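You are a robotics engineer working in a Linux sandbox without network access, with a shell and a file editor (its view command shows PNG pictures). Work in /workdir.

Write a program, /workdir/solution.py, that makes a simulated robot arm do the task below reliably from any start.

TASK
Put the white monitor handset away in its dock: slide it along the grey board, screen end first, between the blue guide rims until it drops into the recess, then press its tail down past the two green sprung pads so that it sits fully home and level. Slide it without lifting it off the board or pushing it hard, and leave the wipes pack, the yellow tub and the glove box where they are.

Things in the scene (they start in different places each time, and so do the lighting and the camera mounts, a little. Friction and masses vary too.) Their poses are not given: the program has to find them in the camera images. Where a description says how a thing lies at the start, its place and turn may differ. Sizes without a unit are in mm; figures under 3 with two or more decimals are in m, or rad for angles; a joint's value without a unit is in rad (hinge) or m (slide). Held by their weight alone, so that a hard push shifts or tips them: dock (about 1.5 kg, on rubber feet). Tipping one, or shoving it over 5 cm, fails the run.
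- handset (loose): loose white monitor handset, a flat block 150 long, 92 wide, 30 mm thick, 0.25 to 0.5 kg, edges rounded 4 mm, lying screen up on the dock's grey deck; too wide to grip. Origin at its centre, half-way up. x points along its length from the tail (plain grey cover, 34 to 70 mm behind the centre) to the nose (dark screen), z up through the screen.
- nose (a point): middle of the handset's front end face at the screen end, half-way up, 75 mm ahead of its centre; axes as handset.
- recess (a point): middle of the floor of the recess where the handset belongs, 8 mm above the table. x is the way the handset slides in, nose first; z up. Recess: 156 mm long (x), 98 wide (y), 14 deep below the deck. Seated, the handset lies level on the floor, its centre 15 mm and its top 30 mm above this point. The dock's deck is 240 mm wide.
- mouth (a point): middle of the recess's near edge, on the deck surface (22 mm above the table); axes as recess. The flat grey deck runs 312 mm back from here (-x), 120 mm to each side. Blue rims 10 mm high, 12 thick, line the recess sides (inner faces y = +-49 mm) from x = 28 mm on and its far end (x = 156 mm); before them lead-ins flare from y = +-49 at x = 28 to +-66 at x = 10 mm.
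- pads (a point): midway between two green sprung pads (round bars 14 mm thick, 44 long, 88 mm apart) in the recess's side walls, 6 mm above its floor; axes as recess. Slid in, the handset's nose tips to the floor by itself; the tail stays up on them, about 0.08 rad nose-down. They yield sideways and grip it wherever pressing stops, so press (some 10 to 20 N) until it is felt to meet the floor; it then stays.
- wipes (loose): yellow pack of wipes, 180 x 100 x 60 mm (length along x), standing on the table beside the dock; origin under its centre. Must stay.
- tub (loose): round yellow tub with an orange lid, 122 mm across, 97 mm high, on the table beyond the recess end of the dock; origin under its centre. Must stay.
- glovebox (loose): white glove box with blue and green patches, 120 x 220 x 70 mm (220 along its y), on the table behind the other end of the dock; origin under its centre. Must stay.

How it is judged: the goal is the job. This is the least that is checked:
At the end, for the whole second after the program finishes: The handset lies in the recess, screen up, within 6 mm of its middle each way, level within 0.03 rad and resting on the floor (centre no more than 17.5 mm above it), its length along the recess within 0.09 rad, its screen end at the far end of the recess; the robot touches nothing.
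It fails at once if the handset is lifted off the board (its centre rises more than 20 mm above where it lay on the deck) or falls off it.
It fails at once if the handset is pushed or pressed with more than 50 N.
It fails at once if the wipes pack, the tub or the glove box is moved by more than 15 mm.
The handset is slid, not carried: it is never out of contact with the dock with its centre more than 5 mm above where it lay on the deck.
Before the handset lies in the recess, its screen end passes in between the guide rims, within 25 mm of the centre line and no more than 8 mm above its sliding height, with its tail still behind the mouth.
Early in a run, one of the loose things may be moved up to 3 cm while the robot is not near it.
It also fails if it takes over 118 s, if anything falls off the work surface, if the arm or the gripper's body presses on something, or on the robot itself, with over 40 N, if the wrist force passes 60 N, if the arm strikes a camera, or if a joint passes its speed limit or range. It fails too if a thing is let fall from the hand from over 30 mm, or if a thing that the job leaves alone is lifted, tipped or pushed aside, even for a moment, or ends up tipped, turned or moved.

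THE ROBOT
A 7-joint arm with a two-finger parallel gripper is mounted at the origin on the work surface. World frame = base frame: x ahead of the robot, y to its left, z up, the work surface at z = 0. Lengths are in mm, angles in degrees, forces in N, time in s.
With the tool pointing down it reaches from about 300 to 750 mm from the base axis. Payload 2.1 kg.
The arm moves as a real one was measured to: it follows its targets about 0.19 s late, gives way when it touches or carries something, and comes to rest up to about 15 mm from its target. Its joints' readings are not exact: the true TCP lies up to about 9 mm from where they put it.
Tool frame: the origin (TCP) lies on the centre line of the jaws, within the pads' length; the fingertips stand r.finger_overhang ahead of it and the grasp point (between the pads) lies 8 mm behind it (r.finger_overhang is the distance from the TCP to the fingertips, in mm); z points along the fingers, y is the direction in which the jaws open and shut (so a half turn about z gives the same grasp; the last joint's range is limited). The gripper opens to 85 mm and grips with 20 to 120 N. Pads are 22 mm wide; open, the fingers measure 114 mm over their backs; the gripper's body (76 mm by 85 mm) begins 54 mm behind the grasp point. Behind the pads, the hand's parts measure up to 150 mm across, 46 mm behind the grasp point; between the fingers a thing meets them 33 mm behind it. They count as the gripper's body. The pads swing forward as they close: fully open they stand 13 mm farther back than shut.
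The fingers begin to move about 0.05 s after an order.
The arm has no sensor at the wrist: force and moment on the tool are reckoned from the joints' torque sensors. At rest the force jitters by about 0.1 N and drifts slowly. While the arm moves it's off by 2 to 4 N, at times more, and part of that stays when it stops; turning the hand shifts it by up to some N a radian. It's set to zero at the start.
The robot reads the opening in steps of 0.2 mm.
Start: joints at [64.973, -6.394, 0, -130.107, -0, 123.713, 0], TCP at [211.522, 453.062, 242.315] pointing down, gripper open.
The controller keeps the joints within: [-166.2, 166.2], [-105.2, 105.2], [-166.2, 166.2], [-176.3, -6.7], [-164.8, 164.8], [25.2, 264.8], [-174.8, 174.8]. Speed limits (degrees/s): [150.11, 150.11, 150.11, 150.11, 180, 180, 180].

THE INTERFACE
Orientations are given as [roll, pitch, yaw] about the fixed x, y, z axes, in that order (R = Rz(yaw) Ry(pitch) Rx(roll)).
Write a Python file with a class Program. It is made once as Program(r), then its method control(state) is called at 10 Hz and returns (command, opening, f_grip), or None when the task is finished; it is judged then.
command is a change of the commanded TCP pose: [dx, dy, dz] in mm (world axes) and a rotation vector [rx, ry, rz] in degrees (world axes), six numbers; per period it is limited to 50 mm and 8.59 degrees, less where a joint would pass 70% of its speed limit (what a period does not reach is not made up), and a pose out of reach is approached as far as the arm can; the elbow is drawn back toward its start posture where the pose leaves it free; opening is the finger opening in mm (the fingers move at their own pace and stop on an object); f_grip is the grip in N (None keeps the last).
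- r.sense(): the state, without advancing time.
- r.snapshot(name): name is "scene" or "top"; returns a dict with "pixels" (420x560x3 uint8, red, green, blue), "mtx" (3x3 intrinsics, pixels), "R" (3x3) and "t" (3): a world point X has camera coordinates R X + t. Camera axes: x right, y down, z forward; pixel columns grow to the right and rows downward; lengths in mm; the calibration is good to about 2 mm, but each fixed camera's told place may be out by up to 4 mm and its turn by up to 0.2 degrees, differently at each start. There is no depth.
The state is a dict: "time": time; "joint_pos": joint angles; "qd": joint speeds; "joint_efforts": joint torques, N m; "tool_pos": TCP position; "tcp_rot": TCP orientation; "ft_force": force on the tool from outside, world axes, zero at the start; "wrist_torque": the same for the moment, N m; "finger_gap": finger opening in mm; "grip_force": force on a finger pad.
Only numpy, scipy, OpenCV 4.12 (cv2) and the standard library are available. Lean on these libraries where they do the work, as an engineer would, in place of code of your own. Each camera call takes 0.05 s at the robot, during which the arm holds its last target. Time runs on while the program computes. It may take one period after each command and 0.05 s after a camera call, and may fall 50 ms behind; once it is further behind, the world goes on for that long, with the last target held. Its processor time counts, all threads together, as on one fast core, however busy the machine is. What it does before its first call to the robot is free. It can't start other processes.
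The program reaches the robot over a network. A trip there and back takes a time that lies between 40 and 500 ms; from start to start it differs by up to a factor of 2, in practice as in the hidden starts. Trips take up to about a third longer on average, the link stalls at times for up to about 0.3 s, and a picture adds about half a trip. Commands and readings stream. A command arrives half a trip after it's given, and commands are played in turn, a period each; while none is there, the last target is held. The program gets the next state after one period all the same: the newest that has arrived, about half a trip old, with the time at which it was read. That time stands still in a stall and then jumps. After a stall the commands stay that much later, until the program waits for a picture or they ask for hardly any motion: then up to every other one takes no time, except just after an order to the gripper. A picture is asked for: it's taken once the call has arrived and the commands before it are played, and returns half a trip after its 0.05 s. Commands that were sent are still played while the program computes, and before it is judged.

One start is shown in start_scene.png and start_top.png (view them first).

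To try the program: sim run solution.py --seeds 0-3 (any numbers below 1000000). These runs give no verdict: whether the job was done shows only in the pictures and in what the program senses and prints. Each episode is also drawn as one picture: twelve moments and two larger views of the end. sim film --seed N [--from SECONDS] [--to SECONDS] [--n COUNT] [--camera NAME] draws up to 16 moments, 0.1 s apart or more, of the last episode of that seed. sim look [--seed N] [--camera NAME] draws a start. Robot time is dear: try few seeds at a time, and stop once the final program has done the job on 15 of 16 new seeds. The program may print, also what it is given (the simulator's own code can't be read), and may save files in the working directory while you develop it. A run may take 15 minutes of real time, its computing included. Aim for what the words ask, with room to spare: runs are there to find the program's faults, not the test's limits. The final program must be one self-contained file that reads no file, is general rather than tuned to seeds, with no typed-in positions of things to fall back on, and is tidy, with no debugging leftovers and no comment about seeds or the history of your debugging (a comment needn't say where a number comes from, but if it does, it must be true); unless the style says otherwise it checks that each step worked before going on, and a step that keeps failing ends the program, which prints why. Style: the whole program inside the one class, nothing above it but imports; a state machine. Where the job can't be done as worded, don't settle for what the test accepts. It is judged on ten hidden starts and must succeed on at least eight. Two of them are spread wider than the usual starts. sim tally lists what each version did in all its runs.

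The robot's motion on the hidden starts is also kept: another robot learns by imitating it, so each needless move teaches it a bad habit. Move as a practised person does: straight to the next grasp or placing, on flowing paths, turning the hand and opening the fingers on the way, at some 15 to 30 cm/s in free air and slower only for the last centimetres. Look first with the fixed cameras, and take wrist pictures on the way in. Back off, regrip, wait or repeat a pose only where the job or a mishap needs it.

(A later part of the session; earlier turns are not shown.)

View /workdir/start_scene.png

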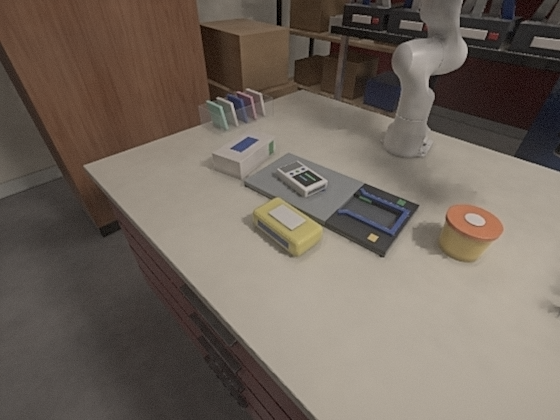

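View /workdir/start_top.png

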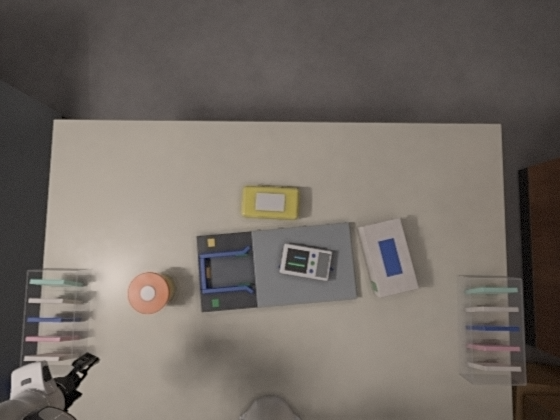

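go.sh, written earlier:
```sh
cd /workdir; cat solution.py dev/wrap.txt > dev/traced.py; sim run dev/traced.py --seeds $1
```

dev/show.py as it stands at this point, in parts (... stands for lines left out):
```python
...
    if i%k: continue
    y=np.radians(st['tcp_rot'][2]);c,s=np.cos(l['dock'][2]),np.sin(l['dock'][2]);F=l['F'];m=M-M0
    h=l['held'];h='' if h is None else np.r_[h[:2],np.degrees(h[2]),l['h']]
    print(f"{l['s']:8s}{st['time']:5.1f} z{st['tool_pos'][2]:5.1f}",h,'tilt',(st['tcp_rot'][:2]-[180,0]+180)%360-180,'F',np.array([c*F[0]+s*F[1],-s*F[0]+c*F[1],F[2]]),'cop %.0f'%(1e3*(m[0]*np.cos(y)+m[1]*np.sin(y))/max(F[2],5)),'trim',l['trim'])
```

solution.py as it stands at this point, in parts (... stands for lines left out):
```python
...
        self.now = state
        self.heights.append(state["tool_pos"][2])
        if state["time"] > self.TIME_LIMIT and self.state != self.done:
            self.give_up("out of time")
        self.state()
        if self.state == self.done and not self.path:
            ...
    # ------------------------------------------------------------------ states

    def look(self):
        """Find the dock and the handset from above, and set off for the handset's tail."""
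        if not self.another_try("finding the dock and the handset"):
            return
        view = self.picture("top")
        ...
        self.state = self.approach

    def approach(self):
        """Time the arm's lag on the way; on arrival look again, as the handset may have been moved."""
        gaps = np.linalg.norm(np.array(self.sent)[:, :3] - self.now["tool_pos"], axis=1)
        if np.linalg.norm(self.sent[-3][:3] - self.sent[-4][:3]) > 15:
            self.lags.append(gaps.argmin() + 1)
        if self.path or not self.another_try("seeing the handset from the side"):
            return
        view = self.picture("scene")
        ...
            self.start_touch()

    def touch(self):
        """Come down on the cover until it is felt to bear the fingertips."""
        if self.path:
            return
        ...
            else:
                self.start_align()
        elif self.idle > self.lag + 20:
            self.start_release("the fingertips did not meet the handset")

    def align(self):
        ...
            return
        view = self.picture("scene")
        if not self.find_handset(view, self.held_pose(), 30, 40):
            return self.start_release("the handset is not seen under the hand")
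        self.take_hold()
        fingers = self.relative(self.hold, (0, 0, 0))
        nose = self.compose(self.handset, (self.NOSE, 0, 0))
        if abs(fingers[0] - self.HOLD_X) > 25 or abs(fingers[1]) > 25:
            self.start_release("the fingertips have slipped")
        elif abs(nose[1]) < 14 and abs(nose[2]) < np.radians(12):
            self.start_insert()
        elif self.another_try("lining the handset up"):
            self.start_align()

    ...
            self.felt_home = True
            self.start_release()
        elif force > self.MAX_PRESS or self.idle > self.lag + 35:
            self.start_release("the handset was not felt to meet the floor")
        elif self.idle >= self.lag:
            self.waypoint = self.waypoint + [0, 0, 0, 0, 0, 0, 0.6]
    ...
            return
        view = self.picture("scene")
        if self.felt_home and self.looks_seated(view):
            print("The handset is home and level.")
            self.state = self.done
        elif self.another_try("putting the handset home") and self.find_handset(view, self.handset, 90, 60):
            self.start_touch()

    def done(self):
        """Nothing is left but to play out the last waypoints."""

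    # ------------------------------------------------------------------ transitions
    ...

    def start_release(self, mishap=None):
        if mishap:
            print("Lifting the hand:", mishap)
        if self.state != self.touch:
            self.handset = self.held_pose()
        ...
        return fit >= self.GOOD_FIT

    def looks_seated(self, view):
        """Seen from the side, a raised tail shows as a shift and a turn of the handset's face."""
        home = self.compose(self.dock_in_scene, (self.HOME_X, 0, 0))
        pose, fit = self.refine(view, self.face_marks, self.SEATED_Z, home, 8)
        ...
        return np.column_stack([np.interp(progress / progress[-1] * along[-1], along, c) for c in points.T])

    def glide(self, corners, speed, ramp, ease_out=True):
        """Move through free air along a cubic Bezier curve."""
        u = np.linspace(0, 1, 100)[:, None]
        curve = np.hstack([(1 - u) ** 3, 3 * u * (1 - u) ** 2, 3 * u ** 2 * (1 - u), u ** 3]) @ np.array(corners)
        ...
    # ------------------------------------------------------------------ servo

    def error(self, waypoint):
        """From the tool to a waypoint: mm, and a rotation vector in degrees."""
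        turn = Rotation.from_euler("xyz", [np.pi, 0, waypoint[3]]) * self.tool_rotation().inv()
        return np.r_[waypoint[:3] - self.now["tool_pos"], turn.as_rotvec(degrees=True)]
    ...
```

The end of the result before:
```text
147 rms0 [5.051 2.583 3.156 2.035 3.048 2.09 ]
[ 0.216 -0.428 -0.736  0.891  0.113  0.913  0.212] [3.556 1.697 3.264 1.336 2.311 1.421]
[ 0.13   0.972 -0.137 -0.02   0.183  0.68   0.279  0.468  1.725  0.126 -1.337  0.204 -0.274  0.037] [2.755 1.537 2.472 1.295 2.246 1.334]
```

```bash
cd /workdir/dev; cat > head.txt <<'E'
from collections import deque

import cv2
import numpy as np
from scipy.linalg import orth
from scipy.ndimage import map_coordinates
from scipy.optimize import least_squares
from scipy.spatial.transform import Rotation
from scipy.special import ndtr


class Program:
    """Slides the handset into its dock and presses it home.

    States: look > approach > [touch > align] > enter > insert > press > check > done.
    A handset too far off the centre line to be steered in from behind is first drawn onto the line
    with two fingertips on its tail cover. It is then pushed in from behind, bearing only its own
    weight, so that the lead-ins can guide it. After a mishap, check looks again and picks up from there.

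    Plane poses are (x, y, yaw) in mm and rad. The dock's frame has its origin at the mouth.
    A waypoint is the TCP's (x, y, z, yaw) followed by the force expected on the fingertips.
    """

    # Looks of the things: rectangles (x0, x1, y0, y1, grey level) in their own frames.
    DECK = (-312, 0, -120, 120, 115)
    SQUARES = ((116, 140, -106, -80, 150), (116, 140, 80, 106, 100))
    DOCK_PATCHES = (DECK, (0, 176, -120, 120, 58), (0, 156, -49, 49, 72),
                    (28, 168, 49, 61, 82), (28, 168, -61, -49, 82), (156, 168, -49, 49, 82)) + SQUARES
    HANDSET_PATCHES = ((-75, 75, -46, 46, 165), (-6, 62, -34, 34, 52), (-70, -34, -37, 37, 97),
                       (2, 54, 9, 15, 140), (2, 38, -12.5, -7.5, 120),
                       (-26, -14, -30, -18, 65), (-26, -14, -6, 6, 85), (-26, -14, 18, 30, 65))
    GOOD_FIT = 0.8

    DECK_Z, SLIDING_Z, SEATED_Z = 22.0, 52.0, 38.0   # the deck; the handset's top on it and in the recess
    NOSE = 75.0                                      # ahead of the handset's centre
    STAGE_X, HOME_X = -120.0, 78.0                   # handset's centre when lined up, and seated
    LEAD_IN_X, THROAT_X = 15.0, 31.0                 # its nose at the lead-ins, and past them
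    COVER_X, TAIL_X = -44.0, -86.0                   # TCP on the handset's cover, and against its tail
    RUN_UP, HOVER = 21.0, 22.0                       # gaps left behind the tail and above the handset
    PUSH_DEPTH = 16.0                                # fingertips below the handset's top when pushing
    OPENING, TIP_SETBACK = 52.0, 4.0                 # the fingertips stand back as the jaws open

    HOLD_FORCE, HOLD_DRAG, PUSH_DRAG = 15.0, 6.0, 1.5
    HOLD_JAM, PUSH_JAM = 14.0, 7.0                   # sideways forces that mean a jam
    PRESS_FORCE, MAX_PRESS = 20.0, 28.0
    PERIOD, MAX_TRIES, TIME_LIMIT = 0.1, 4, 105.0

    # The arm, in m, rad and N: links (a, d, alpha), and how it gives way to loads and its own friction.
    LINKS = ((0, 0.333, 0), (0, 0, -np.pi / 2), (0, 0.316, np.pi / 2), (0.0825, 0, np.pi / 2),
             (-0.0825, 0.384, -np.pi / 2), (0, 0, np.pi / 2), (0.088, 0, np.pi / 2))
    WRIST_TO_TCP = 0.2694
    JOINT_STIFFNESS = np.diag([40, 30, 50, 25, 35, 25, 10])
    TOOL_STIFFNESS = np.diag([400, 400, 400, 15, 15, 15])
    JOINT_FRICTION = np.array([0.5, 0.8, 0.4, 0.7, 0.2, 0.7, 0.2])
    TO_MM_DEG = np.array([1000.0] * 3 + [180 / np.pi] * 3)
    TRIM_LIMIT = np.array([20.0, 20.0, 20.0, 3.0, 3.0, 4.0])

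    def __init__(self, r):
        self.r = r
        self.dock_outline = self.outline(self.DOCK_PATCHES, (-336, 200, -144, 144), 8, 145)
        self.handset_outline = self.outline(self.HANDSET_PATCHES, (-80, 80, -52, 52), 4, 110)
        self.screen_outline = self.outline(self.HANDSET_PATCHES, (-30, 75, -45, 45), 3, 110)
        # Two offset copies of the table beside the dock let that edge fix its turn but not its place.
        flat = (self.DECK, (-99, 999, 119, 999), (-99, 999, 121, 999)) + self.SQUARES
        far_end = [(107, 149, -112, -74), (107, 149, 74, 112), (40, 164, 113, 126)]
        self.dock_marks = self.markings(flat, far_end + [(-9, 6, -105, -78), (-9, 6, -45, 45), (-9, 6, 78, 105)])
        self.far_end_marks = self.markings(flat, far_end)
        self.face_marks = self.markings(self.HANDSET_PATCHES[1:], [(-63, 68, -40.5, 40.5)])
        self.screen_marks = self.markings(self.HANDSET_PATCHES[1:], [(-12, 68, -40.5, 40.5)])
        self.contact_z = self.SLIDING_Z + r.finger_overhang - self.TIP_SETBACK   # TCP with the tips on the handset

        self.now = r.sense()
        self.commanded_pos, self.commanded_rot = self.now["tool_pos"].copy(), self.tool_rotation()
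        self.waypoint = np.r_[self.now["tool_pos"], np.radians(self.now["tcp_rot"][2]), 0, 0, 0]
        self.path = deque()                          # waypoints still to be sent
        self.sent = deque([self.waypoint] * 16, 16)  # newest first
        self.lags = []                               # periods from a waypoint to its reading
        self.joint_senses = np.zeros(7)              # which way each joint last turned
        self.trim = np.zeros(6)                      # learnt correction to the arm's model
        self.force_zero = np.zeros(3)
        self.moment_zero = np.zeros(3)
        self.forces = deque(maxlen=3)

        self.dock = None                             # in the world
        self.dock_in_scene = None                    # as the scene camera has it, with that camera's error
        self.scene_error = None
        self.handset = None                          # in the dock's frame, when last seen
        self.hold = None                             # the handset as seen from the tool
        self.flip = 0.0                              # half turn of the hand that spares the last joint
        self.pressing = []                           # (force, height) readings of the present press
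        self.felt_home = False
        self.tries = {}
        self.state, self.idle = self.look, 0

    def control(self, state):
        self.now = state
        self.forces.append(self.force())
        if state["time"] > self.TIME_LIMIT and self.state != self.done:
            self.give_up("out of time")
        self.state()
        if self.state == self.done and not self.path:
            return None
        if self.path:
            self.waypoint, self.idle = self.path.popleft(), 0
        else:
            self.idle += 1
        self.sent.appendleft(self.waypoint)
        return self.command(), self.OPENING, None

    # ------------------------------------------------------------------ states

    def look(self):
        """Find the dock and the handset from above, and set off for the handset's tail."""
        if not self.another_try("finding the dock and the handset"):
            return
        view = self.picture("top")
        dock = self.search(view, self.dock_outline, self.DECK_Z, (550, 0, np.pi / 2), 360, 45, 5)
        dock = self.search(view, self.dock_outline, self.DECK_Z, dock, 16, 4, 1)
        dock, dock_fit = self.refine(view, self.dock_marks, self.DECK_Z, dock, 8)
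        handset = self.search(view, self.handset_outline, self.SLIDING_Z,
                              self.compose(dock, (self.DECK[0] / 2, 0, 0)), 120, 60, 5)
        handset, handset_fit = self.refine(view, self.face_marks, self.SLIDING_Z, handset)
        if min(dock_fit, handset_fit) < self.GOOD_FIT:
            return
        self.dock, self.handset = dock, self.relative(dock, handset)
        if np.degrees(max(handset[2], dock[2]) - np.arctan2(handset[1], handset[0])) > 155:
            self.flip = -np.pi
        place = self.TAIL_X - self.RUN_UP if self.can_push() else self.COVER_X
        start, goal = self.waypoint[:4], self.at_handset(place, self.HOVER)
        self.glide([start, start + (goal - start) * [0.5, 0.5, 0, 0.5], goal + [0, 0, 110, 0], goal], 290, 0.7)
        self.state = self.approach

    def approach(self):
        """Time the arm's lag on the way; on arrival look again, as the handset may have been moved."""
        if np.linalg.norm(self.sent[-3][:3] - self.sent[-4][:3]) > 15:
            gaps = np.linalg.norm(np.array(self.sent)[:, :3] - self.now["tool_pos"], axis=1)
            self.lags.append(gaps.argmin() + 1)
        if self.path:
            return
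        if self.observe(self.picture("scene"), self.handset, 45, 20):
            self.choose_step()
        else:
            self.another_try("seeing the handset from the side")

    def touch(self):
        """Come down on the cover until it is felt to bear the fingertips."""
        if self.path:
            return
        if self.idle >= self.lag:
            self.keep_pressing()
        if self.force()[2] > 0.5 * self.HOLD_FORCE:
            if abs(self.now["tool_pos"][2] - self.waypoint[2]) > 14:
                return self.start_check("the fingertips met something other than the cover")
            self.contact_z = self.now["tool_pos"][2]
            self.hold = self.relative(self.tool_in_dock(), self.handset)
            self.start_align()
        elif self.idle > self.lag + 20:
            self.start_check("the fingertips did not meet the handset")

    def align(self):
        """Draw the handset onto the centre line, and check by picture that it can be pushed in."""
        if self.jammed(self.HOLD_JAM) or self.now["tool_pos"][2] < self.contact_z - 6:
            return self.start_check("the handset did not slide with the fingertips")
        self.keep_pressing()
        self.keep_course([1, 1, 0, 0, 0, 0.5])
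        if self.path:
            return
        if not self.observe(self.picture("scene"), self.held_pose(), 30, 40):
            return self.start_check("the handset is not seen under the hand")
        fingers = self.relative(self.handset, self.tool_in_dock())
        if self.can_push():
            self.start_enter()
        elif abs(fingers[0] - self.COVER_X) > 25 or abs(fingers[1]) > 25:
            self.start_check("the fingertips have slipped")
        elif self.another_try("lining the handset up"):
            self.start_align()

    def enter(self):
        """Push the nose just past the lead-ins, and check by picture that it is between the rims."""
        if self.jammed(self.PUSH_JAM):
            return self.start_check("the handset caught on the way to the rims")
        if self.sent[self.lag + 1][4:6].any():
            self.keep_course([1, 1, 1, 1, 1, 0.5])
        if self.path:
            return
        if not self.observe(self.picture("scene"), self.held_pose(), 36, 30):
            return self.start_check("the handset is not seen ahead of the hand")
        if self.between_rims():
            self.push_to(self.HOME_X + self.NOSE + 3, 70)
            self.state = self.insert
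        elif abs(self.nose()[1]) > 14 or abs(self.nose()[2]) > 0.2:
            self.start_check("the nose missed the rims")
        elif self.another_try("entering the rims"):
            self.push_to(self.THROAT_X + 12, 40)

    def insert(self):
        """Push on until the nose is at the far end and the tail has dropped onto the pads."""
        short = self.HOME_X - self.held_pose()[0]
        if not self.path and short < 1.5:
            self.handset = np.array([self.HOME_X - short, 0, 0])
            self.start_press()
        elif self.jammed(self.PUSH_JAM):
            self.start_check("the handset caught between the rims")
        elif self.path:
            self.keep_course([0.5, 0.5, 1, 1, 1, 0.5])
        elif self.idle > self.lag + 25:
            self.start_check("the handset stopped short of the far end")
        elif self.idle >= self.lag:
            self.waypoint = self.waypoint + np.r_[np.cos(self.dock[2]), np.sin(self.dock[2]), np.zeros(5)]

    def press(self):
        """Press the tail past the pads until it gives no further under a rising force."""
        force, height = self.force()[2], self.now["tool_pos"][2]
        if self.waypoint[6] > 0 and force > 3:
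            self.pressing.append((force, height))
            firm = any(force - f > 4 and z - height < 0.8 for f, z in self.pressing)
            sunk = self.pressing[0][1] - height > 5
            self.felt_home = firm and force > (0.8 * self.PRESS_FORCE if sunk else self.MAX_PRESS - 2)
        if self.felt_home:
            self.start_check()
        elif force > self.MAX_PRESS or self.idle > self.lag + 35:
            self.start_check("the handset was not felt to meet the floor")
        elif self.idle >= self.lag - 2:
            self.waypoint = self.waypoint + [0, 0, 0, 0, 0, 0, 0.6]

    def check(self):
        """With the hand lifted, look at the handset: finish, or take it up again."""
        if self.path:
            return
        view = self.picture("scene")
        seen = self.observe(view, self.handset, 75, 45)
        if seen and self.felt_home and self.looks_seated(view):
            print("The handset is home and level.")
            self.state = self.done
        elif self.another_try("putting the handset home") and seen:
            self.choose_step()

    def done(self):
        """Nothing is left but to play out the last waypoints."""

    # ------------------------------------------------------------------ transitions

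    def choose_step(self):
        """With the hand in the air, start the step that the handset's place calls for."""
        self.force_zero, self.moment_zero = self.now["ft_force"].copy(), self.tip_moment()
        self.forces.clear()
        if self.state == self.approach:
            self.adjust(self.error(self.waypoint) * [1, 1, 0, 1, 1, 0], 0.8)
        if self.handset[0] > self.HOME_X - 10:
            self.start_press()
        elif self.between_rims() or self.can_push():
            self.start_enter()
        else:
            self.hop(self.at_handset(self.COVER_X, 0), 55, ease_out=False)
            self.ramp_force(self.HOLD_FORCE, 0.7)
            self.state = self.touch

    def start_align(self):
        start = self.held_pose()
        poses = np.linspace(start, (self.STAGE_X, 0, 0), 20)
        self.slide(poses, self.contact_z, 60, self.HOLD_DRAG, self.HOLD_FORCE)
        self.state = self.align

    def start_enter(self):
        if self.waypoint[6] > 0:
            self.unload()
        self.hop(self.at_handset(self.TAIL_X - self.RUN_UP, -self.PUSH_DEPTH), 120)
        self.hold = np.array([-self.TAIL_X, 0, 0])
        self.push_to(np.clip(self.nose()[0] + 15, self.THROAT_X + 14, self.HOME_X + self.NOSE), 65, self.RUN_UP)
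        self.state = self.enter

    def start_press(self):
        pushing = self.state == self.insert
        goal = self.at_handset(self.COVER_X - self.TAIL_X - self.hold[0] if pushing else self.COVER_X, 0)
        self.hop(goal, 120, back_off=22)
        self.ramp_force(self.PRESS_FORCE, 1.2, self.SEATED_Z - self.SLIDING_Z)
        self.pressing, self.felt_home = [], False
        self.state = self.press

    def start_check(self, mishap=None):
        if mishap:
            print("Lifting the hand:", mishap)
        if self.state in (self.align, self.enter, self.insert):
            self.handset = self.held_pose()
        self.lift()
        self.state = self.check

    def another_try(self, step):
        self.tries[step] = self.tries.get(step, 0) + 1
        if self.tries[step] > self.MAX_TRIES:
            self.give_up(step + " keeps failing")
        return self.state != self.done

    def give_up(self, reason):
        print("Stopping:", reason)
        self.path.clear()
        if self.waypoint[2] < self.contact_z + self.HOVER / 2:
            self.lift()
        self.state = self.done

    # ------------------------------------------------------------------ the handset and the hand

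    def nose(self):
        return self.compose(self.handset, (self.NOSE, 0, 0))

    def between_rims(self):
        return self.nose()[0] > self.THROAT_X and abs(self.nose()[1]) < 12

    def can_push(self):
        """Is there room behind the tail, and can two fingers there steer the nose into the lead-ins?"""
        x, y, yaw = self.nose()
        slope = -np.sign(y) * max(abs(y) - 6, 0) / max(self.LEAD_IN_X - x, 20)
        return self.handset[0] > -175 and abs(slope) < 0.15 and abs(yaw - slope) < 0.2

    def at_handset(self, x, height):
        """TCP at x on the handset's centre line, with the fingertips at a height above its sliding top."""
        x, y, yaw = self.compose(self.dock, self.compose(self.handset, (x, 0, self.flip)))
        return np.array([x, y, self.contact_z + height, yaw])

    def tool_rotation(self):
        return Rotation.from_euler("xyz", self.now["tcp_rot"], degrees=True)

    def tool_in_dock(self):
        yaw = np.radians(self.now["tcp_rot"][2]) - self.flip - self.dock[2]
        return np.r_[self.relative(self.dock, self.now["tool_pos"])[:2], (yaw + np.pi) % (2 * np.pi) - np.pi]

    def held_pose(self):
        """Where the handset is if it has moved with the hand since it was last seen."""
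        return self.compose(self.tool_in_dock(), self.hold)

    def force(self):
        return self.now["ft_force"] - self.force_zero

    def tip_moment(self):
        return self.now["wrist_torque"] - np.cross([0, 0, -self.WRIST_TO_TCP], self.now["ft_force"])

    def jammed(self, limit):
        """A sideways force over the limit, once the load of the step before has had time to go."""
        limit = self.HOLD_JAM if any(point[6] > 0 for point in self.sent) else limit
        return np.linalg.norm(np.mean(self.forces, axis=0)[:2]) > limit

    def observe(self, view, guess, reach, turn):
        """Update the dock and the handset from a scene picture; true if both are seen."""
        dock, fit = self.refine(view, self.far_end_marks, self.DECK_Z,
                                self.dock if self.dock_in_scene is None else self.dock_in_scene, 20)
        if fit < self.GOOD_FIT:
            return False
        if self.scene_error is None:
            self.scene_error = self.relative(dock, self.dock + 0.35 * (dock - self.dock))
        self.dock_in_scene, self.dock = dock, self.compose(dock, self.scene_error)
        z = np.interp(guess[0], [0, 30, self.HOME_X], [self.SLIDING_Z, 45, 40])   # the screen sinks as it tips in
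        pose = self.search(view, self.screen_outline, z, self.compose(dock, guess), reach, turn, 5)
        pose, fit = self.refine(view, self.screen_marks, z, pose)
        if fit < self.GOOD_FIT:
            return False
        self.handset = self.relative(dock, pose)
        self.hold = self.relative(self.tool_in_dock(), self.handset)
        return True

    def looks_seated(self, view):
        """Seen from the side, a raised tail shows as a shift and a turn of the handset's face."""
        home = self.compose(self.dock_in_scene, (self.HOME_X, 0, 0))
        pose, fit = self.refine(view, self.face_marks, self.SEATED_Z, home, 8)
        return fit >= self.GOOD_FIT and np.all(np.abs(self.relative(home, pose)) < [6, 5, np.radians(2.5)])

    # ------------------------------------------------------------------ paths

    def path_end(self):
        return self.path[-1] if self.path else self.waypoint

    def pace(self, points, speed, ramp, ease_out=True):
        """Resample a line of (x, y, z, yaw), one point a period, easing in and out over ramp seconds."""
        points = np.asarray(points)
        steps = np.linalg.norm(np.diff(points, axis=0) * [1, 1, 1, 120], axis=1)
        along = np.r_[0, np.cumsum(steps + 1e-6)]
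        duration = max(along[-1] / speed + ramp, 2 * ramp)
        t = np.arange(self.PERIOD / 2, duration, self.PERIOD)
        edge = np.minimum(t, duration - t) if ease_out else t
        progress = np.cumsum(np.sin(np.pi / 2 * np.minimum(edge / ramp, 1)) ** 2)
        return np.column_stack([np.interp(progress / progress[-1] * along[-1], along, c) for c in points.T])

    def glide(self, corners, speed, ramp, ease_out=True):
        """Move through free air along a cubic Bezier curve."""
        u = np.linspace(0, 1, 100)[:, None]
        curve = np.hstack([(1 - u) ** 3, 3 * u * (1 - u) ** 2, 3 * u ** 2 * (1 - u), u ** 3]) @ np.array(corners)
        self.path.extend(np.r_[point, 0, 0, 0] for point in self.pace(curve, speed, ramp, ease_out))

    def hop(self, goal, speed, back_off=0, ease_out=True):
        """Arrive at the goal from above, in an arc over the handset if the hand is still low."""
        start = self.path_end()[:4]
        if start[2] > self.contact_z + self.HOVER / 2:
            leave = over = np.r_[goal[:2], start[2], goal[3]]
        else:
            over = np.r_[goal[:2], self.contact_z + 36, goal[3]]
            leave = np.r_[self.compose((*start[:2], self.dock[2]), (-back_off, 0, 0))[:2], over[2], start[3]]
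        self.glide([start, leave, over, goal], speed, 0.3, ease_out)

    def slide(self, poses, z, speed, friction, load=0):
        """Take the handset through poses in the dock's frame, leaning into its friction."""
        fingers = self.relative(self.hold, (0, 0, self.flip))
        tools = np.array([self.compose(self.dock, self.compose(pose, fingers)) for pose in poses])
        points = self.pace(np.insert(tools, 2, z, axis=1), speed, 0.4)
        drag = self.path_end()[4:6]
        for point, step in zip(points, np.gradient(points[:, :2], axis=0)):
            drag = drag + 0.4 * (-friction * step / (np.linalg.norm(step) + 1e-6) - drag)
            self.path.append(np.r_[point, drag, load])

    def push_to(self, nose_x, speed, run_up=0):
        """Push from behind, bringing the nose to the centre line and swinging the tail in after it."""
        x, y, yaw = self.nose()
        room = max(self.LEAD_IN_X - x, 30)
        run = np.linspace(0, max(nose_x - x, 1), 60)
        noses = zip(x + run, np.interp(run, [0, room], [y, 0]), np.interp(run, [0, room + 10], [yaw, 0]))
        poses = [self.compose(self.handset, (-run_up, 0, 0))] + [self.compose(n, (-self.NOSE, 0, 0)) for n in noses]
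        self.slide(poses, self.contact_z - self.PUSH_DEPTH, speed, self.PUSH_DRAG)

    def ramp_force(self, force, duration, sink=0):
        start = self.path_end()
        goal = np.r_[start[:4] + [0, 0, sink, 0], 0, 0, force]
        self.path.extend(np.linspace(start, goal, round(duration / self.PERIOD) + 1)[1:])

    def unload(self):
        """Take the load off the fingertips where they are."""
        self.path.clear()
        self.path.extend(np.linspace(self.waypoint, np.r_[self.now["tool_pos"], self.waypoint[3], 0, 0, 0], 4)[1:])

    def lift(self):
        self.unload()
        start = self.path_end()[:4]
        goal = np.r_[start[:2], self.contact_z + 50, start[3]]
        self.path.extend(np.r_[point, 0, 0, 0] for point in self.pace([start, goal], 180, 0.3))

    # ------------------------------------------------------------------ servo

    @property
    def lag(self):
        return int(np.clip(np.median(self.lags), 3, 12)) if self.lags else 6

    def error(self, waypoint):
        """From the tool to a waypoint: mm, and a rotation vector in degrees."""
        turn = Rotation.from_euler("xyz", [np.pi, 0, waypoint[3]]) * self.tool_rotation().inv()
        return np.r_[waypoint[:3] - self.now["tool_pos"], turn.as_rotvec(degrees=True)]

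    def adjust(self, error, gain=None):
        """Trim away part of an error; by default slowly enough to be stable with the lag."""
        self.trim = np.clip(self.trim + error * (gain or 0.5 / self.lag), -self.TRIM_LIMIT, self.TRIM_LIMIT)

    def keep_pressing(self):
        """Hold the force on the cover, and roll the hand so that both fingertips share it."""
        excess = self.force()[2] - self.sent[self.lag - 1][6]
        heading = np.array([np.cos(self.waypoint[3]), np.sin(self.waypoint[3]), 0])
        uneven = np.clip((self.tip_moment() - self.moment_zero) @ heading, -0.5, 0.5)
        self.adjust(np.r_[0, 0, 1.5 * excess, 2 * uneven * heading])

    def keep_course(self, weights):
        """Steer toward the nearest point of the stretch of path that the arm should be on by now."""
        recent = np.array(self.sent)[self.lag - 2:self.lag + 3]
        line = np.vstack([np.linspace(a, b, 6) for a, b in zip(recent, recent[1:])])
        nearest = line[np.linalg.norm(line[:, :2] - self.now["tool_pos"][:2], axis=1).argmin()]
        self.adjust(self.error(nearest) * weights)

    def jacobian(self):
        rot, origin, axes, origins = np.eye(3), np.zeros(3), [], []
        for (a, d, alpha), angle in zip(self.LINKS, np.radians(self.now["joint_pos"])):
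            origin = origin + a * rot[:, 0]
            rot = rot @ Rotation.from_euler("XZ", [alpha, angle]).as_matrix()
            origin = origin + d * rot[:, 2]
            axes.append(rot[:, 2])
            origins.append(origin)
        tcp = origin + self.WRIST_TO_TCP * rot[:, 2]
        return np.hstack([np.cross(axes, tcp - np.array(origins)), axes]).T

    def give(self):
        """How far the expected force and the joints' friction will hold the tool off its target."""
        jacobian = self.jacobian()
        move = self.sent[0] - self.sent[1]
        turns = np.linalg.pinv(jacobian) @ np.r_[move[:3] / 1000, 0, 0, move[3]]
        self.joint_senses = np.clip(self.joint_senses + np.clip(turns / 0.002, -0.7, 0.7), -1, 1)
        torque = jacobian[:3].T @ self.waypoint[4:] - self.JOINT_FRICTION * self.joint_senses
        stiffness = self.JOINT_STIFFNESS + jacobian.T @ self.TOOL_STIFFNESS @ jacobian
        return jacobian @ np.linalg.solve(stiffness, torque) * self.TO_MM_DEG

    def command(self):
        """Step to the waypoint, set off by as much as the arm will give way."""
        offset = self.trim - self.give()
        pos = self.waypoint[:3] + offset[:3]
        rot = Rotation.from_rotvec(offset[3:], degrees=True) * Rotation.from_euler("xyz", [np.pi, 0, self.waypoint[3]])
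        step = np.r_[pos - self.commanded_pos, (rot * self.commanded_rot.inv()).as_rotvec(degrees=True)]
        step /= max(1, np.linalg.norm(step[:3]) / 45, np.linalg.norm(step[3:]) / 8)
        self.commanded_pos = self.commanded_pos + step[:3]
        self.commanded_rot = Rotation.from_rotvec(step[3:], degrees=True) * self.commanded_rot
        return step

E
cat head.txt eyes.txt > ../solution.py
python3 - <<'E'
s=open('wrap.txt').read()
s=s.replace("if m is s.dock_marks:","if m is s.dock_marks or m is s.far_end_marks:").replace("print('  dock',p[:2],round(np.degrees(p[2]),1),round(c,2)); s._d=p","s._d=p;s._c=c")
s=s.replace("round(c,2),ex)","round(c,2),'| dock',s._d[:2],round(np.degrees(s._d[2]),1),round(s._c,2),ex)")
s=s.replace("h={s.height():.1f}","z={s.now['tool_pos'][2]-s.contact_z:.1f}").replace("h=None if s.floor_z is None else s.height(),","h=st['tool_pos'][2]-s.contact_z,cmd=(s.commanded_pos.copy(),s.commanded_rot),lag=s.lag,hold=s.hold,")
open('wrap.txt','w').write(s)
s=open('show.py').read()
s=s.replace("'trim',l['trim'])","'trim',l['trim'],'err',np.array([[c,s,0],[-s,c,0],[0,0,1]])@(st['tool_pos']-log[i-l['lag']]['w'][:3]))")
open('show.py','w').write(s)
E
sh go.sh 9; python3 show.py 1
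```

```text
seed 9: ran (17.84 s, 0.06 s of it while the program computed)
  peaks (forces smoothed over 0.04 s; joint_speed as a share of its limit): {'wrist_N': 21.73, 'joint_speed': 0.33}
  printed:
      t=0.2 look handset [-150.9   31.6] 16.5 0.99 | dock [663.7  78.2] 96.6 0.91 
      t=3.9 approach handset [-151.6   29.7] 16.8 0.94 | dock [654.8  79.8] 96.5 0.91 
      t=6.8 align handset [-117.5   -1.3] 2.2 0.96 | dock [654.8  79.8] 96.5 0.91 expected [-117.1   -6.2] 0.5
      t=10.7 enter handset [-22.5   3.2] -0.8 0.95 | dock [654.8  79.8] 96.5 0.91 expected [-29.5   0.8] -0.1
      pressed z=-14.5 F=[-3.9  0.1 16.2] lag=5
      t=16.4 check handset [77.7 -0.9] -0.1 0.96 | dock [654.8  79.9] 96.5 0.91 expected [118.9   7.3] -0.7
      t=16.4 check handset [77.1  0.7] 0.3 0.96 | dock [654.8  79.9] 96.5 0.91 expected [77.7 -0.9] -0.1
    The handset is home and level.
      log /workdir/dev/logs/1.pkl
seed 9 drawn, picture: /workdir/pics/film_6_9.png
1 run
touch     3.6 z100.1 [-151.6   29.7   16.8   41.1] tilt [1.0 0.2] F [ 0.0 -0.0  0.0] cop -58 trim [ 5.7  0.1  0.0 -0.0 -0.7  0.0] err [-3.2  9.8 -5.7]
touch     4.1 z 73.3 [-151.4   26.9   16.8   14.3] tilt [ 0.4 -0.4] F [ 2.2 -0.5 -1.3] cop -35 trim [ 5.7  0.1  0.0 -0.0 -0.7  0.0] err [  0.8   4.1 -11.1]
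touch     4.3 z 73.9 [-150.9   23.8   16.8   14.9] tilt [-0.1 -0.3] F [1.4 0.5 0.7] cop -75 trim [ 5.7  0.1  0.0 -0.0 -0.7  0.0] err [ 1.4  1.2 -7.1]
touch     4.5 z 72.6 [-149.6   22.2   17.0   13.6] tilt [-0.6 -0.5] F [1.6 1.2 0.6] cop -113 trim [ 5.7  0.1  0.0 -0.0 -0.7  0.0] err [ 2.6 -1.5 -6.7]
touch     4.7 z 66.9 [-150.1   22.0   17.3    7.9] tilt [-0.8 -0.6] F [-0.2 -0.5  1.1] cop -37 trim [ 5.7  0.1  0.0 -0.0 -0.7  0.0] err [ 2.0 -2.0 -4.4]
touch     4.9 z 59.9 [-150.4   22.2   17.6    0.9] tilt [-0.8 -0.6] F [2.2 1.6 7.4] cop 17 trim [ 5.7  0.1  0.0 -0.0 -0.7  0.0] err [ 1.7 -2.1 -3.2]
touch     5.1 z 59.5 [-150.3   22.5   17.9    0.5] tilt [-0.7 -0.6] F [ 2.2  2.2 13.8] cop 7 trim [ 5.7  0.1  0.0 -0.0 -0.7  0.0] err [ 1.9 -2.0  0.5]
align     5.3 z 59.3 [-151.6   29.7   16.8    0.0] tilt [-0.6 -0.6] F [ 2.2  2.6 17.9] cop 7 trim [ 5.7  0.1  0.0 -0.0 -0.7  0.0] err [ 2.0 -1.9  0.3]
align     5.5 z 59.0 [-151.5   29.7   16.8   -0.3] tilt [-0.5 -0.6] F [ 2.0  2.9 21.6] cop 10 trim [ 5.3 -0.4  3.3 -0.1 -0.5 -0.0] err [ 2.1 -1.9 -0.0]
align     5.7 z 58.9 [-151.1   29.6   17.0   -0.3] tilt [-0.3 -0.3] F [-0.9  5.8 20.2] cop 18 trim [ 5.1 -0.7  5.6 -0.2 -0.3 -0.1] err [ 2.6 -2.2 -0.1]
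align     5.9 z 59.0 [-148.9   26.1   15.5   -0.3] tilt [0.0 0.1] F [-2.3  3.5 13.0] cop -14 trim [ 5.1 -0.6  5.5 -0.2 -0.2 -0.1] err [ 1.2 -2.0 -0.3]
align     6.1 z 59.0 [-140.2   16.4   11.9   -0.3] tilt [-0.0 -0.1] F [-2.0  2.8 13.3] cop -11 trim [ 4.5 -0.6  5.0 -0.2 -0.1 -0.3] err [ 3.4 -5.4 -0.3]
align     6.3 z 58.9 [-131.2    7.4    7.8   -0.3] tilt [-0.1 -0.1] F [-3.9  2.9 12.7] cop -35 trim [ 3.6 -0.9  4.2 -0.3 -0.0 -0.4] err [ 4.6 -7.1 -0.3]
enter     6.5 z 58.9 [-73.7  -7.6   1.0  -0.4] tilt [-0.1 -0.1] F [-3.1  2.2 13.4] cop -3 trim [ 2.6 -1.3  3.8 -0.3  0.0 -0.5] err [ 5.1 -7.8 -0.4]
enter     7.0 z 58.9 [-73.3  -8.4   0.5  -0.4] tilt [-0.1 -0.0] F [-3.2  2.6 13.6] cop -36 trim [ 1.2 -2.3  3.9 -0.3  0.0 -0.5] err [ 5.0 -7.6 -0.4]
enter     7.2 z 59.2 [-73.2  -8.9   0.3  -0.0] tilt [-0.1  0.0] F [-2.3  1.2  5.6] cop -82 trim [ 0.1 -3.0  3.9 -0.3  0.1 -0.5] err [ 3.4 -7.0 -0.0]
enter     7.4 z 59.9 [-73.0  -9.6  -0.0   0.6] tilt [ 0.0 -0.0] F [-0.6  0.4 -0.4] cop -85 trim [-0.2 -3.2  3.7 -0.3  0.1 -0.5] err [ 1.7 -2.7  0.9]
enter     7.6 z 62.3 [-74.7 -10.3   0.0   3.1] tilt [0.1 0.0] F [ 0.6  0.1 -0.6] cop -59 trim [-0.4 -3.3  3.9 -0.3  0.1 -0.4] err [-1.0 -1.4  2.7]
enter     7.8 z 74.0 [-85.4 -11.1  -0.1  14.8] tilt [0.1 0.2] F [ 1.4  0.6 -0.4] cop -99 trim [-0.4 -3.3  3.9 -0.3  0.1 -0.4] err [-5.7 -2.3 -1.4]
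enter     8.0 z 84.0 [-109.4   -8.3    0.2   24.7] tilt [-0.0  0.0] F [ 0.6  0.2 -0.3] cop -80 trim [-0.4 -3.3  3.9 -0.3  0.1 -0.4] err [-8.2 -1.2 -0.5]
enter     8.2 z 77.1 [-131.8   -0.5    0.6   17.9] tilt [ 0.3 -0.4] F [0.5 1.0 0.3] cop -115 trim [-0.4 -3.3  3.9 -0.3  0.1 -0.4] err [-8.3  4.9 -0.0]
enter     8.4 z 55.8 [-140.4    2.7    0.8   -3.5] tilt [ 0.5 -0.7] F [ 0.4 -0.2 -0.1] cop -37 trim [-0.4 -3.3  3.9 -0.3  0.1 -0.4] err [-3.9  6.9 -1.7]
enter     8.6 z 40.6 [-139.3    2.5    1.1  -18.7] tilt [ 0.6 -0.7] F [1.3 0.3 0.4] cop -59 trim [-0.4 -3.3  3.9 -0.3  0.1 -0.4] err [-0.9  6.2 -2.8]
enter     8.8 z 40.1 [-136.0    0.8    1.5  -19.2] tilt [ 0.4 -0.7] F [0.5 0.2 0.6] cop -58 trim [-0.4 -3.3  3.9 -0.3  0.1 -0.4] err [ 2.1  3.9 -3.2]
enter     9.0 z 40.5 [-128.2   -2.4    1.7  -18.7] tilt [ 0.1 -0.7] F [-0.0 -0.4 -0.6] cop -43 trim [-0.4 -3.3  4.2 -0.3  0.0 -0.4] err [ 3.4  0.2 -2.7]
enter     9.2 z 40.8 [-116.6   -3.7    1.6  -18.5] tilt [ 0.1 -0.5] F [-1.4 -0.0  1.1] cop -42 trim [-0.6 -3.3  4.7 -0.4  0.0 -0.3] err [ 2.3 -1.4 -2.5]
enter     9.4 z 40.8 [-103.8   -3.7    1.3  -18.5] tilt [ 0.1 -0.4] F [-1.1 -0.5 -0.3] cop -29 trim [-1.0 -3.3  5.2 -0.5 -0.0 -0.3] err [ 2.1 -1.8 -2.5]
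enter     9.6 z 40.9 [-91.0  -3.2   1.0 -18.4] tilt [ 0.1 -0.2] F [-1.5  0.0 -0.3] cop -65 trim [-1.4 -3.4  5.6 -0.6 -0.1 -0.2] err [ 2.0 -1.7 -2.4]
enter     9.8 z 40.9 [-78.2  -2.4   0.6 -18.3] tilt [ 0.2 -0.1] F [-1.1  0.0  0.0] cop -53 trim [-1.6 -3.5  6.1 -0.6 -0.1 -0.2] err [ 1.8 -1.1 -2.3]
enter    10.0 z 41.1 [-65.0  -1.4   0.3 -18.2] tilt [ 0.2 -0.1] F [-0.5 -0.2 -1.9] cop -58 trim [-1.8 -3.5  6.5 -0.6 -0.1 -0.2] err [ 2.0 -0.5 -2.2]
enter    10.2 z 41.6 [-51.1  -0.4  -0.1 -17.6] tilt [ 0.2 -0.0] F [-0.9 -0.1 -0.5] cop -47 trim [-1.8 -3.5  6.9 -0.6 -0.2 -0.2] err [ 3.0  0.1 -1.6]
insert   10.4 z 42.4 [-22.5   3.2  -0.8 -16.9] tilt [0.1 0.0] F [-0.6 -0.3 -0.5] cop -36 trim [-1.8 -3.6  7.1 -0.6 -0.2 -0.2] err [ 2.7  0.5 -0.9]
insert   10.9 z 44.2 [-22.5   3.3  -0.8 -15.1] tilt [0.0 0.1] F [-0.5 -0.3 -0.2] cop -48 trim [-1.6 -3.7  6.9 -0.6 -0.2 -0.1] err [2.0 1.1 0.9]
insert   11.1 z 44.0 [-22.4   3.4  -0.9 -15.3] tilt [-0.0  0.1] F [-1.0 -0.3 -0.4] cop -49 trim [-1.6 -3.7  6.8 -0.6 -0.2 -0.1] err [0.6 1.4 0.7]
insert   11.3 z 43.9 [-19.3   3.5  -0.9 -15.3] tilt [-0.0  0.0] F [-1.6  0.2  0.3] cop -51 trim [-1.5 -3.7  6.6 -0.6 -0.2 -0.1] err [0.8 0.8 0.7]
insert   11.5 z 44.2 [ -7.1   2.4  -0.6 -15.1] tilt [-0.0 -0.0] F [-1.4 -0.1 -0.4] cop -51 trim [-1.4 -3.7  6.5 -0.6 -0.2 -0.1] err [1.5 0.7 0.9]
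insert   11.7 z 45.1 [  8.2   0.7  -0.2 -14.1] tilt [-0.1  0.0] F [-1.2  0.5  0.4] cop -81 trim [-1.3 -3.7  6.2 -0.6 -0.2 -0.1] err [2.9 0.2 1.9]
insert   11.9 z 46.3 [ 21.9  -0.1  -0.1 -12.9] tilt [-0.1  0.0] F [-2.7  0.1  0.0] cop -61 trim [-1.3 -3.7  5.6 -0.6 -0.1 -0.1] err [2.7 0.1 3.1]
insert   12.1 z 44.8 [ 35.3   0.0  -0.1 -14.5] tilt [-0.1  0.1] F [-1.4 -0.0  0.3] cop -61 trim [-1.3 -3.7  5.2 -0.5 -0.1 -0.1] err [2.1 0.2 1.5]
insert   12.3 z 43.6 [ 47.8   0.1  -0.1 -15.6] tilt [-0.0  0.0] F [-0.6 -1.1 -0.2] cop -5 trim [-1.3 -3.7  5.1 -0.5 -0.1 -0.1] err [0.6 0.3 0.4]
insert   12.5 z 42.3 [ 63.9   0.5  -0.1 -17.0] tilt [ 0.1 -0.0] F [-1.3  0.1  0.1] cop -65 trim [-1.2 -3.7  5.2 -0.5 -0.1 -0.0] err [ 2.8  0.7 -1.0]
press    12.7 z 41.8 [ 77.1   0.9  -0.0 -17.4] tilt [ 0.1 -0.0] F [-4.7  0.2  0.5] cop -22 trim [-1.2 -3.7  5.2 -0.5 -0.1 -0.0] err [ 2.3  1.0 -1.4]
press    12.9 z 42.0 [ 77.1   1.0  -0.1 -17.3] tilt [0.1 0.2] F [-2.4  0.2 -0.0] cop -80 trim [-1.2 -3.7  5.2 -0.5 -0.1 -0.0] err [-3.8  1.1 -1.3]
press    13.1 z 42.3 [ 77.0   0.9  -0.1 -17.0] tilt [0.1 0.2] F [-2.3  0.6 -0.9] cop -71 trim [-1.2 -3.7  5.2 -0.5 -0.1 -0.0] err [-4.0  1.0 -1.0]
press    13.3 z 51.5 [76.3 -1.0 -0.1 -7.7] tilt [-0.3  0.2] F [ 0.0  0.2 -1.0] cop -70 trim [-1.2 -3.7  5.2 -0.5 -0.1 -0.0] err [-2.3 -0.8  1.9]
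press    13.5 z 75.8 [78.3 -1.7 -0.2 16.5] tilt [-0.4  0.2] F [-0.9 -0.4  0.2] cop -36 trim [-1.2 -3.7  5.2 -0.5 -0.1 -0.0] err [ 0.7 -1.9  3.3]
press    13.7 z 87.8 [97.3 -2.0 -0.5 28.6] tilt [-0.6  0.0] F [-1.4 -0.7  0.7] cop -29 trim [-1.2 -3.7  5.2 -0.5 -0.1 -0.0] err [ 1.0 -3.3  3.3]
press    13.9 z 74.4 [117.6   5.6  -0.5  15.1] tilt [ 0.1 -0.0] F [ 0.4  0.1 -0.0] cop -61 trim [-1.2 -3.7  5.2 -0.5 -0.1 -0.0] err [1.7 3.2 2.0]
press    14.1 z 59.8 [120.4   7.8  -0.6   0.6] tilt [ 0.4 -0.0] F [ 0.3 -0.1  0.7] cop -37 trim [-1.2 -3.7  5.2 -0.5 -0.1 -0.0] err [1.4 5.3 0.5]
press    14.3 z 54.5 [120.3   8.1  -0.6  -4.8] tilt [ 0.5 -0.0] F [ 0.1 -0.8  2.2] cop -0 trim [-1.2 -3.7  5.2 -0.5 -0.1 -0.0] err [ 1.3  5.6 -3.6]
press    14.5 z 52.5 [120.0   8.1  -0.6  -6.7] tilt [0.5 0.0] F [-0.9 -0.5  4.4] cop -2 trim [-1.2 -3.7  5.2 -0.5 -0.1 -0.0] err [ 0.9  5.7 -3.2]
press    14.7 z 46.6 [119.2   8.3  -0.7 -12.7] tilt [0.5 0.0] F [-0.7 -1.1  4.2] cop -20 trim [-1.2 -3.7  5.2 -0.5 -0.1 -0.0] err [ 0.2  6.0 -6.8]
press    14.9 z 45.0 [119.1   8.1  -0.7 -14.3] tilt [0.4 0.0] F [ 0.7  3.2 12.1] cop -53 trim [-1.2 -3.7  5.2 -0.5 -0.1 -0.0] err [-0.0  5.7 -6.1]
check    15.1 z 44.8 [119.0   8.1  -0.7 -14.5] tilt [0.5 0.0] F [ 0.6  3.8 16.2] cop -45 trim [-1.2 -3.7  5.2 -0.5 -0.1 -0.0] err [-0.0  5.8 -4.0]
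check    15.3 z 44.6 [119.1   8.2  -0.7 -14.6] tilt [0.5 0.0] F [ 0.3  4.7 19.7] cop -39 trim [-1.2 -3.7  5.2 -0.5 -0.1 -0.0] err [-0.0  5.8 -1.8]
check    15.5 z 45.0 [119.1   8.0  -0.7 -14.3] tilt [0.4 0.0] F [ 0.3  3.8 12.3] cop -48 trim [-1.2 -3.7  5.2 -0.5 -0.1 -0.0] err [-0.0  5.7 -0.3]
check    15.7 z 45.5 [119.1   8.4  -0.7 -13.8] tilt [0.2 0.0] F [ 0.4 -0.4  0.7] cop -25 trim [-1.2 -3.7  5.2 -0.5 -0.1 -0.0] err [-0.0  2.2  0.5]
check    15.9 z 49.5 [119.1   7.4  -0.7  -9.8] tilt [-0.1  0.0] F [-0.2 -0.9 -1.6] cop -14 trim [-1.2 -3.7  5.2 -0.5 -0.1 -0.0] err [ 0.0 -0.7  3.5]
done     16.1 z 75.6 [77.7 -0.9 -0.1 16.4] tilt [-0.2  0.0] F [-0.4 -0.1  1.5] cop -55 trim [-1.2 -3.7  5.2 -0.5 -0.1 -0.0] err [-0.0 -1.3  3.8]
```

View /workdir/pics/film_6_9.png

```bash
cd /workdir/dev; sh go.sh 0-3
```

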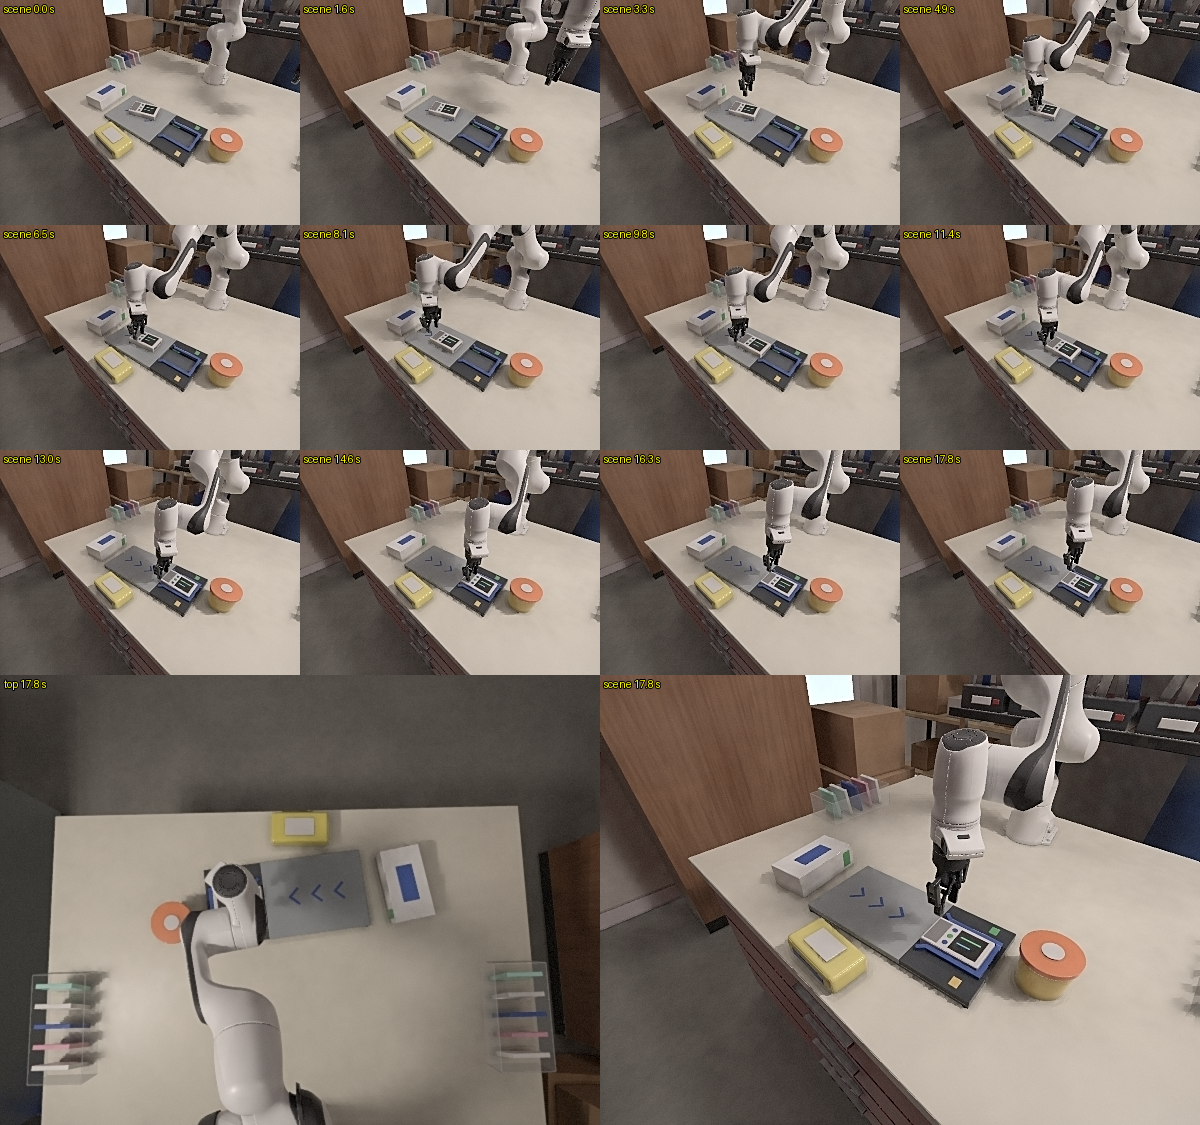

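```text
seed 0: ran (17.37 s, 0.15 s of it while the program computed)
  peaks (forces smoothed over 0.04 s; joint_speed as a share of its limit): {'wrist_N': 21.88, 'joint_speed': 0.32}
  printed:
      t=0.2 look handset [-144.7   32.8] 8.7 0.99 | dock [604.   60.7] 79.4 0.92 
      t=3.7 approach handset [-147.9   31.5] 9.1 0.96 | dock [593.   58.4] 78.9 0.91 
      t=6.6 align handset [-115.    -5.3] 1.2 0.97 | dock [593.   58.4] 78.9 0.91 expected [-113.9   -7.4] 0.4
      t=10.4 enter handset [-50.5  -1.6] -0.6 0.97 | dock [594.5  62.3] 79.0 0.91 expected [-50.8   2.1] -0.6
      t=11.6 enter handset [-49.9  -0.6] -1.3 0.97 | dock [596.   66.9] 79.2 0.91 expected [-53.5  -2.2] -0.9
      t=12.7 enter handset [-49.6  -0.5] -1.4 0.97 | dock [596.3  68.6] 79.2 0.9 expected [-47.5   0. ] -1.2
      t=13.8 enter handset [-49.2   0.1] -1.8 0.97 | dock [597.3  72.4] 79.3 0.9 expected [-50.3   0.5] -1.3
      t=14.9 enter handset [-49.2   0.6] -2.0 0.97 | dock [598.2  75.5] 79.4 0.9 expected [-49.3   1. ] -1.7
    Stopping: entering the rims keeps failing
      log /workdir/dev/logs/3.pkl
seed 1: ran (15.38 s, 0.05 s of it while the program computed)
  peaks (forces smoothed over 0.04 s; joint_speed as a share of its limit): {'wrist_N': 21.48, 'joint_speed': 0.32}
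  printed:
      t=0.3 look handset [-174.9   -0.3] -4.2 0.99 | dock [529.7 201.4] 101.0 0.93 
      t=3.9 approach handset [-174.9   -3.1] -4.1 0.96 | dock [533.5 196.8] 100.7 0.88 
      t=7.9 enter handset [-17.9   4.4] -0.5 0.95 | dock [533.7 196.7] 100.7 0.88 expected [-27.2   0.6] -0.0
      pressed z=-13.9 F=[-3.3 -3.3 16. ] lag=6
      t=13.9 check handset [77.2 -1.4] -0.2 0.94 | dock [533.2 197.4] 100.5 0.88 expected [121.4   7.2] -0.3
      t=13.9 check handset [77.3  0.4] 0.5 0.94 | dock [533.2 197.4] 100.5 0.88 expected [77.2 -1.4] -0.2
    The handset is home and level.
      log /workdir/dev/logs/2.pkl
seed 2: ran (29.15 s, 0.05 s of it while the program computed)
  peaks (forces smoothed over 0.04 s; joint_speed as a share of its limit): {'wrist_N': 22.27, 'joint_speed': 0.27}
  printed:
      t=0.2 look handset [-158.1   20.1] -18.2 0.99 | dock [634.8  93.6] 81.1 0.91 
      t=3.6 approach handset [-156.7   16.7] -18.2 0.95 | dock [628.5  97.2] 80.8 0.93 
      t=6.8 align handset [-124.9   -9.7] -6.1 0.97 | dock [628.5  97.2] 80.8 0.93 expected [-116.6   -3.9] -0.2
      t=7.9 align handset [-120.7   -9.4] -3.5 0.96 | dock [628.5  97.2] 80.8 0.93 expected [-119.5   -5.4] -0.2
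    Lifting the hand: the handset caught on the way to the rims
      t=12.9 check handset [-14.7  -2.8] -0.8 0.96 | dock [627.6  75.9] 81.0 0.98 expected [-39.2  -1.3] -0.7
      t=15.1 enter handset [-8.4 -1.2] -1.6 0.98 | dock [628.8  76.3] 81.3 0.99 expected [-14.7  -2.6] -1.4
    Lifting the hand: the handset caught between the rims
      t=16.5 check handset [-10.4  -1.5] -1.8 0.96 | dock [629.   80.4] 81.4 0.98 expected [-12.8  -6.1] -1.8
      t=18.9 enter handset [-7.1 -0.2] -2.3 0.98 | dock [630.7  83. ] 81.7 0.99 expected [-13.7  -1.2] -2.1
    Lifting the hand: the handset caught between the rims
      t=21.3 check handset [ 5.3 -1.6] -2.1 0.96 | dock [635.6 106.2] 82.6 0.95 expected [-30.9  -2.3] -1.2
    Lifting the hand: the handset caught on the way to the rims
      t=24.5 check handset [-10.6   0.1] -2.9 0.96 | dock [639.6 126.9] 83.1 0.98 expected [-24.4  -3.5] -2.1
    Lifting the hand: the handset caught on the way to the rims
      t=27.8 check handset [-6.9  0.6] -3.1 0.96 | dock [640.4 128. ] 83.4 0.98 expected [-19.9  -2.3] -2.5
    Stopping: putting the handset home keeps failing
      log /workdir/dev/logs/4.pkl
seed 3: ran (33.23 s, 0.16 s of it while the program computed)
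  peaks (forces smoothed over 0.04 s; joint_speed as a share of its limit): {'wrist_N': 24.07, 'joint_speed': 0.37}
  printed:
      t=0.3 look handset [-188.2   -0.4] -14.1 0.99 | dock [468.8 -24.4] 92.3 0.89 
      t=4.2 approach handset [-189.5   -3. ] -13.7 0.95 | dock [467.2 -20.2] 91.9 0.92 
      t=7.8 align handset [-124.4  -12.3] -7.4 0.95 | dock [467.3 -20.3] 91.9 0.92 expected [-118.1   -7.1] -0.5
      t=9.0 align handset [-124.2  -11.4] -7.8 0.95 | dock [467.2 -20.3] 91.9 0.92 expected [-120.5   -4.4] -1.1
      t=10.2 align handset [-122.6   -1.7] -2.6 0.94 | dock [467.3 -20.3] 91.9 0.92 expected [-121.9   -1.5] -1.8
      t=14.4 enter handset [-48.4   0.2] -2.4 0.93 | dock [467.6 -17.9] 92.0 0.92 expected [-48.5   2.8] -1.0
    Lifting the hand: the handset caught on the way to the rims
      t=16.0 check handset [-48.8  -0.3] -1.7 0.95 | dock [468.  -15.6] 92.2 0.92 expected [-52.   -0.6] -2.8
      t=18.4 enter handset [-47.2   0.7] -2.7 0.95 | dock [468.2 -14.1] 92.2 0.92 expected [-49.5   2.1] -2.0
    Lifting the hand: the handset caught on the way to the rims
      t=20.0 check handset [-47.7   0.5] -2.5 0.95 | dock [468.2 -14.1] 92.2 0.91 expected [-49.7  -0.8] -2.8
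      t=22.4 enter handset [-47.    1.5] -3.6 0.95 | dock [468.3 -12.4] 92.2 0.91 expected [-49.3   1.7] -2.5
    Lifting the hand: the handset caught on the way to the rims
      t=24.1 check handset [-47.6   1.1] -3.0 0.95 | dock [468.3 -12.3] 92.2 0.91 expected [-49.3  -0.6] -3.8
      t=26.5 enter handset [-46.6   2.1] -3.7 0.95 | dock [468.6 -10.8] 92.4 0.92 expected [-48.9   2. ] -3.0
    Lifting the hand: the handset caught on the way to the rims
      t=28.2 check handset [-47.    1.8] -3.4 0.96 | dock [468.6 -10.8] 92.4 0.91 expected [-48.7  -0.3] -3.9
      t=30.6 enter handset [-46.2   2.5] -4.4 0.95 | dock [468.6  -9.2] 92.4 0.92 expected [-48.8   1.7] -3.2
    Stopping: entering the rims keeps failing
      log /workdir/dev/logs/5.pkl
seed 0 drawn, picture: /workdir/pics/film_10_0.png
seed 1 drawn, picture: /workdir/pics/film_10_1.png
seed 2 drawn, picture: /workdir/pics/film_10_2.png
seed 3 drawn, picture: /workdir/pics/film_10_3.png
4 run
```

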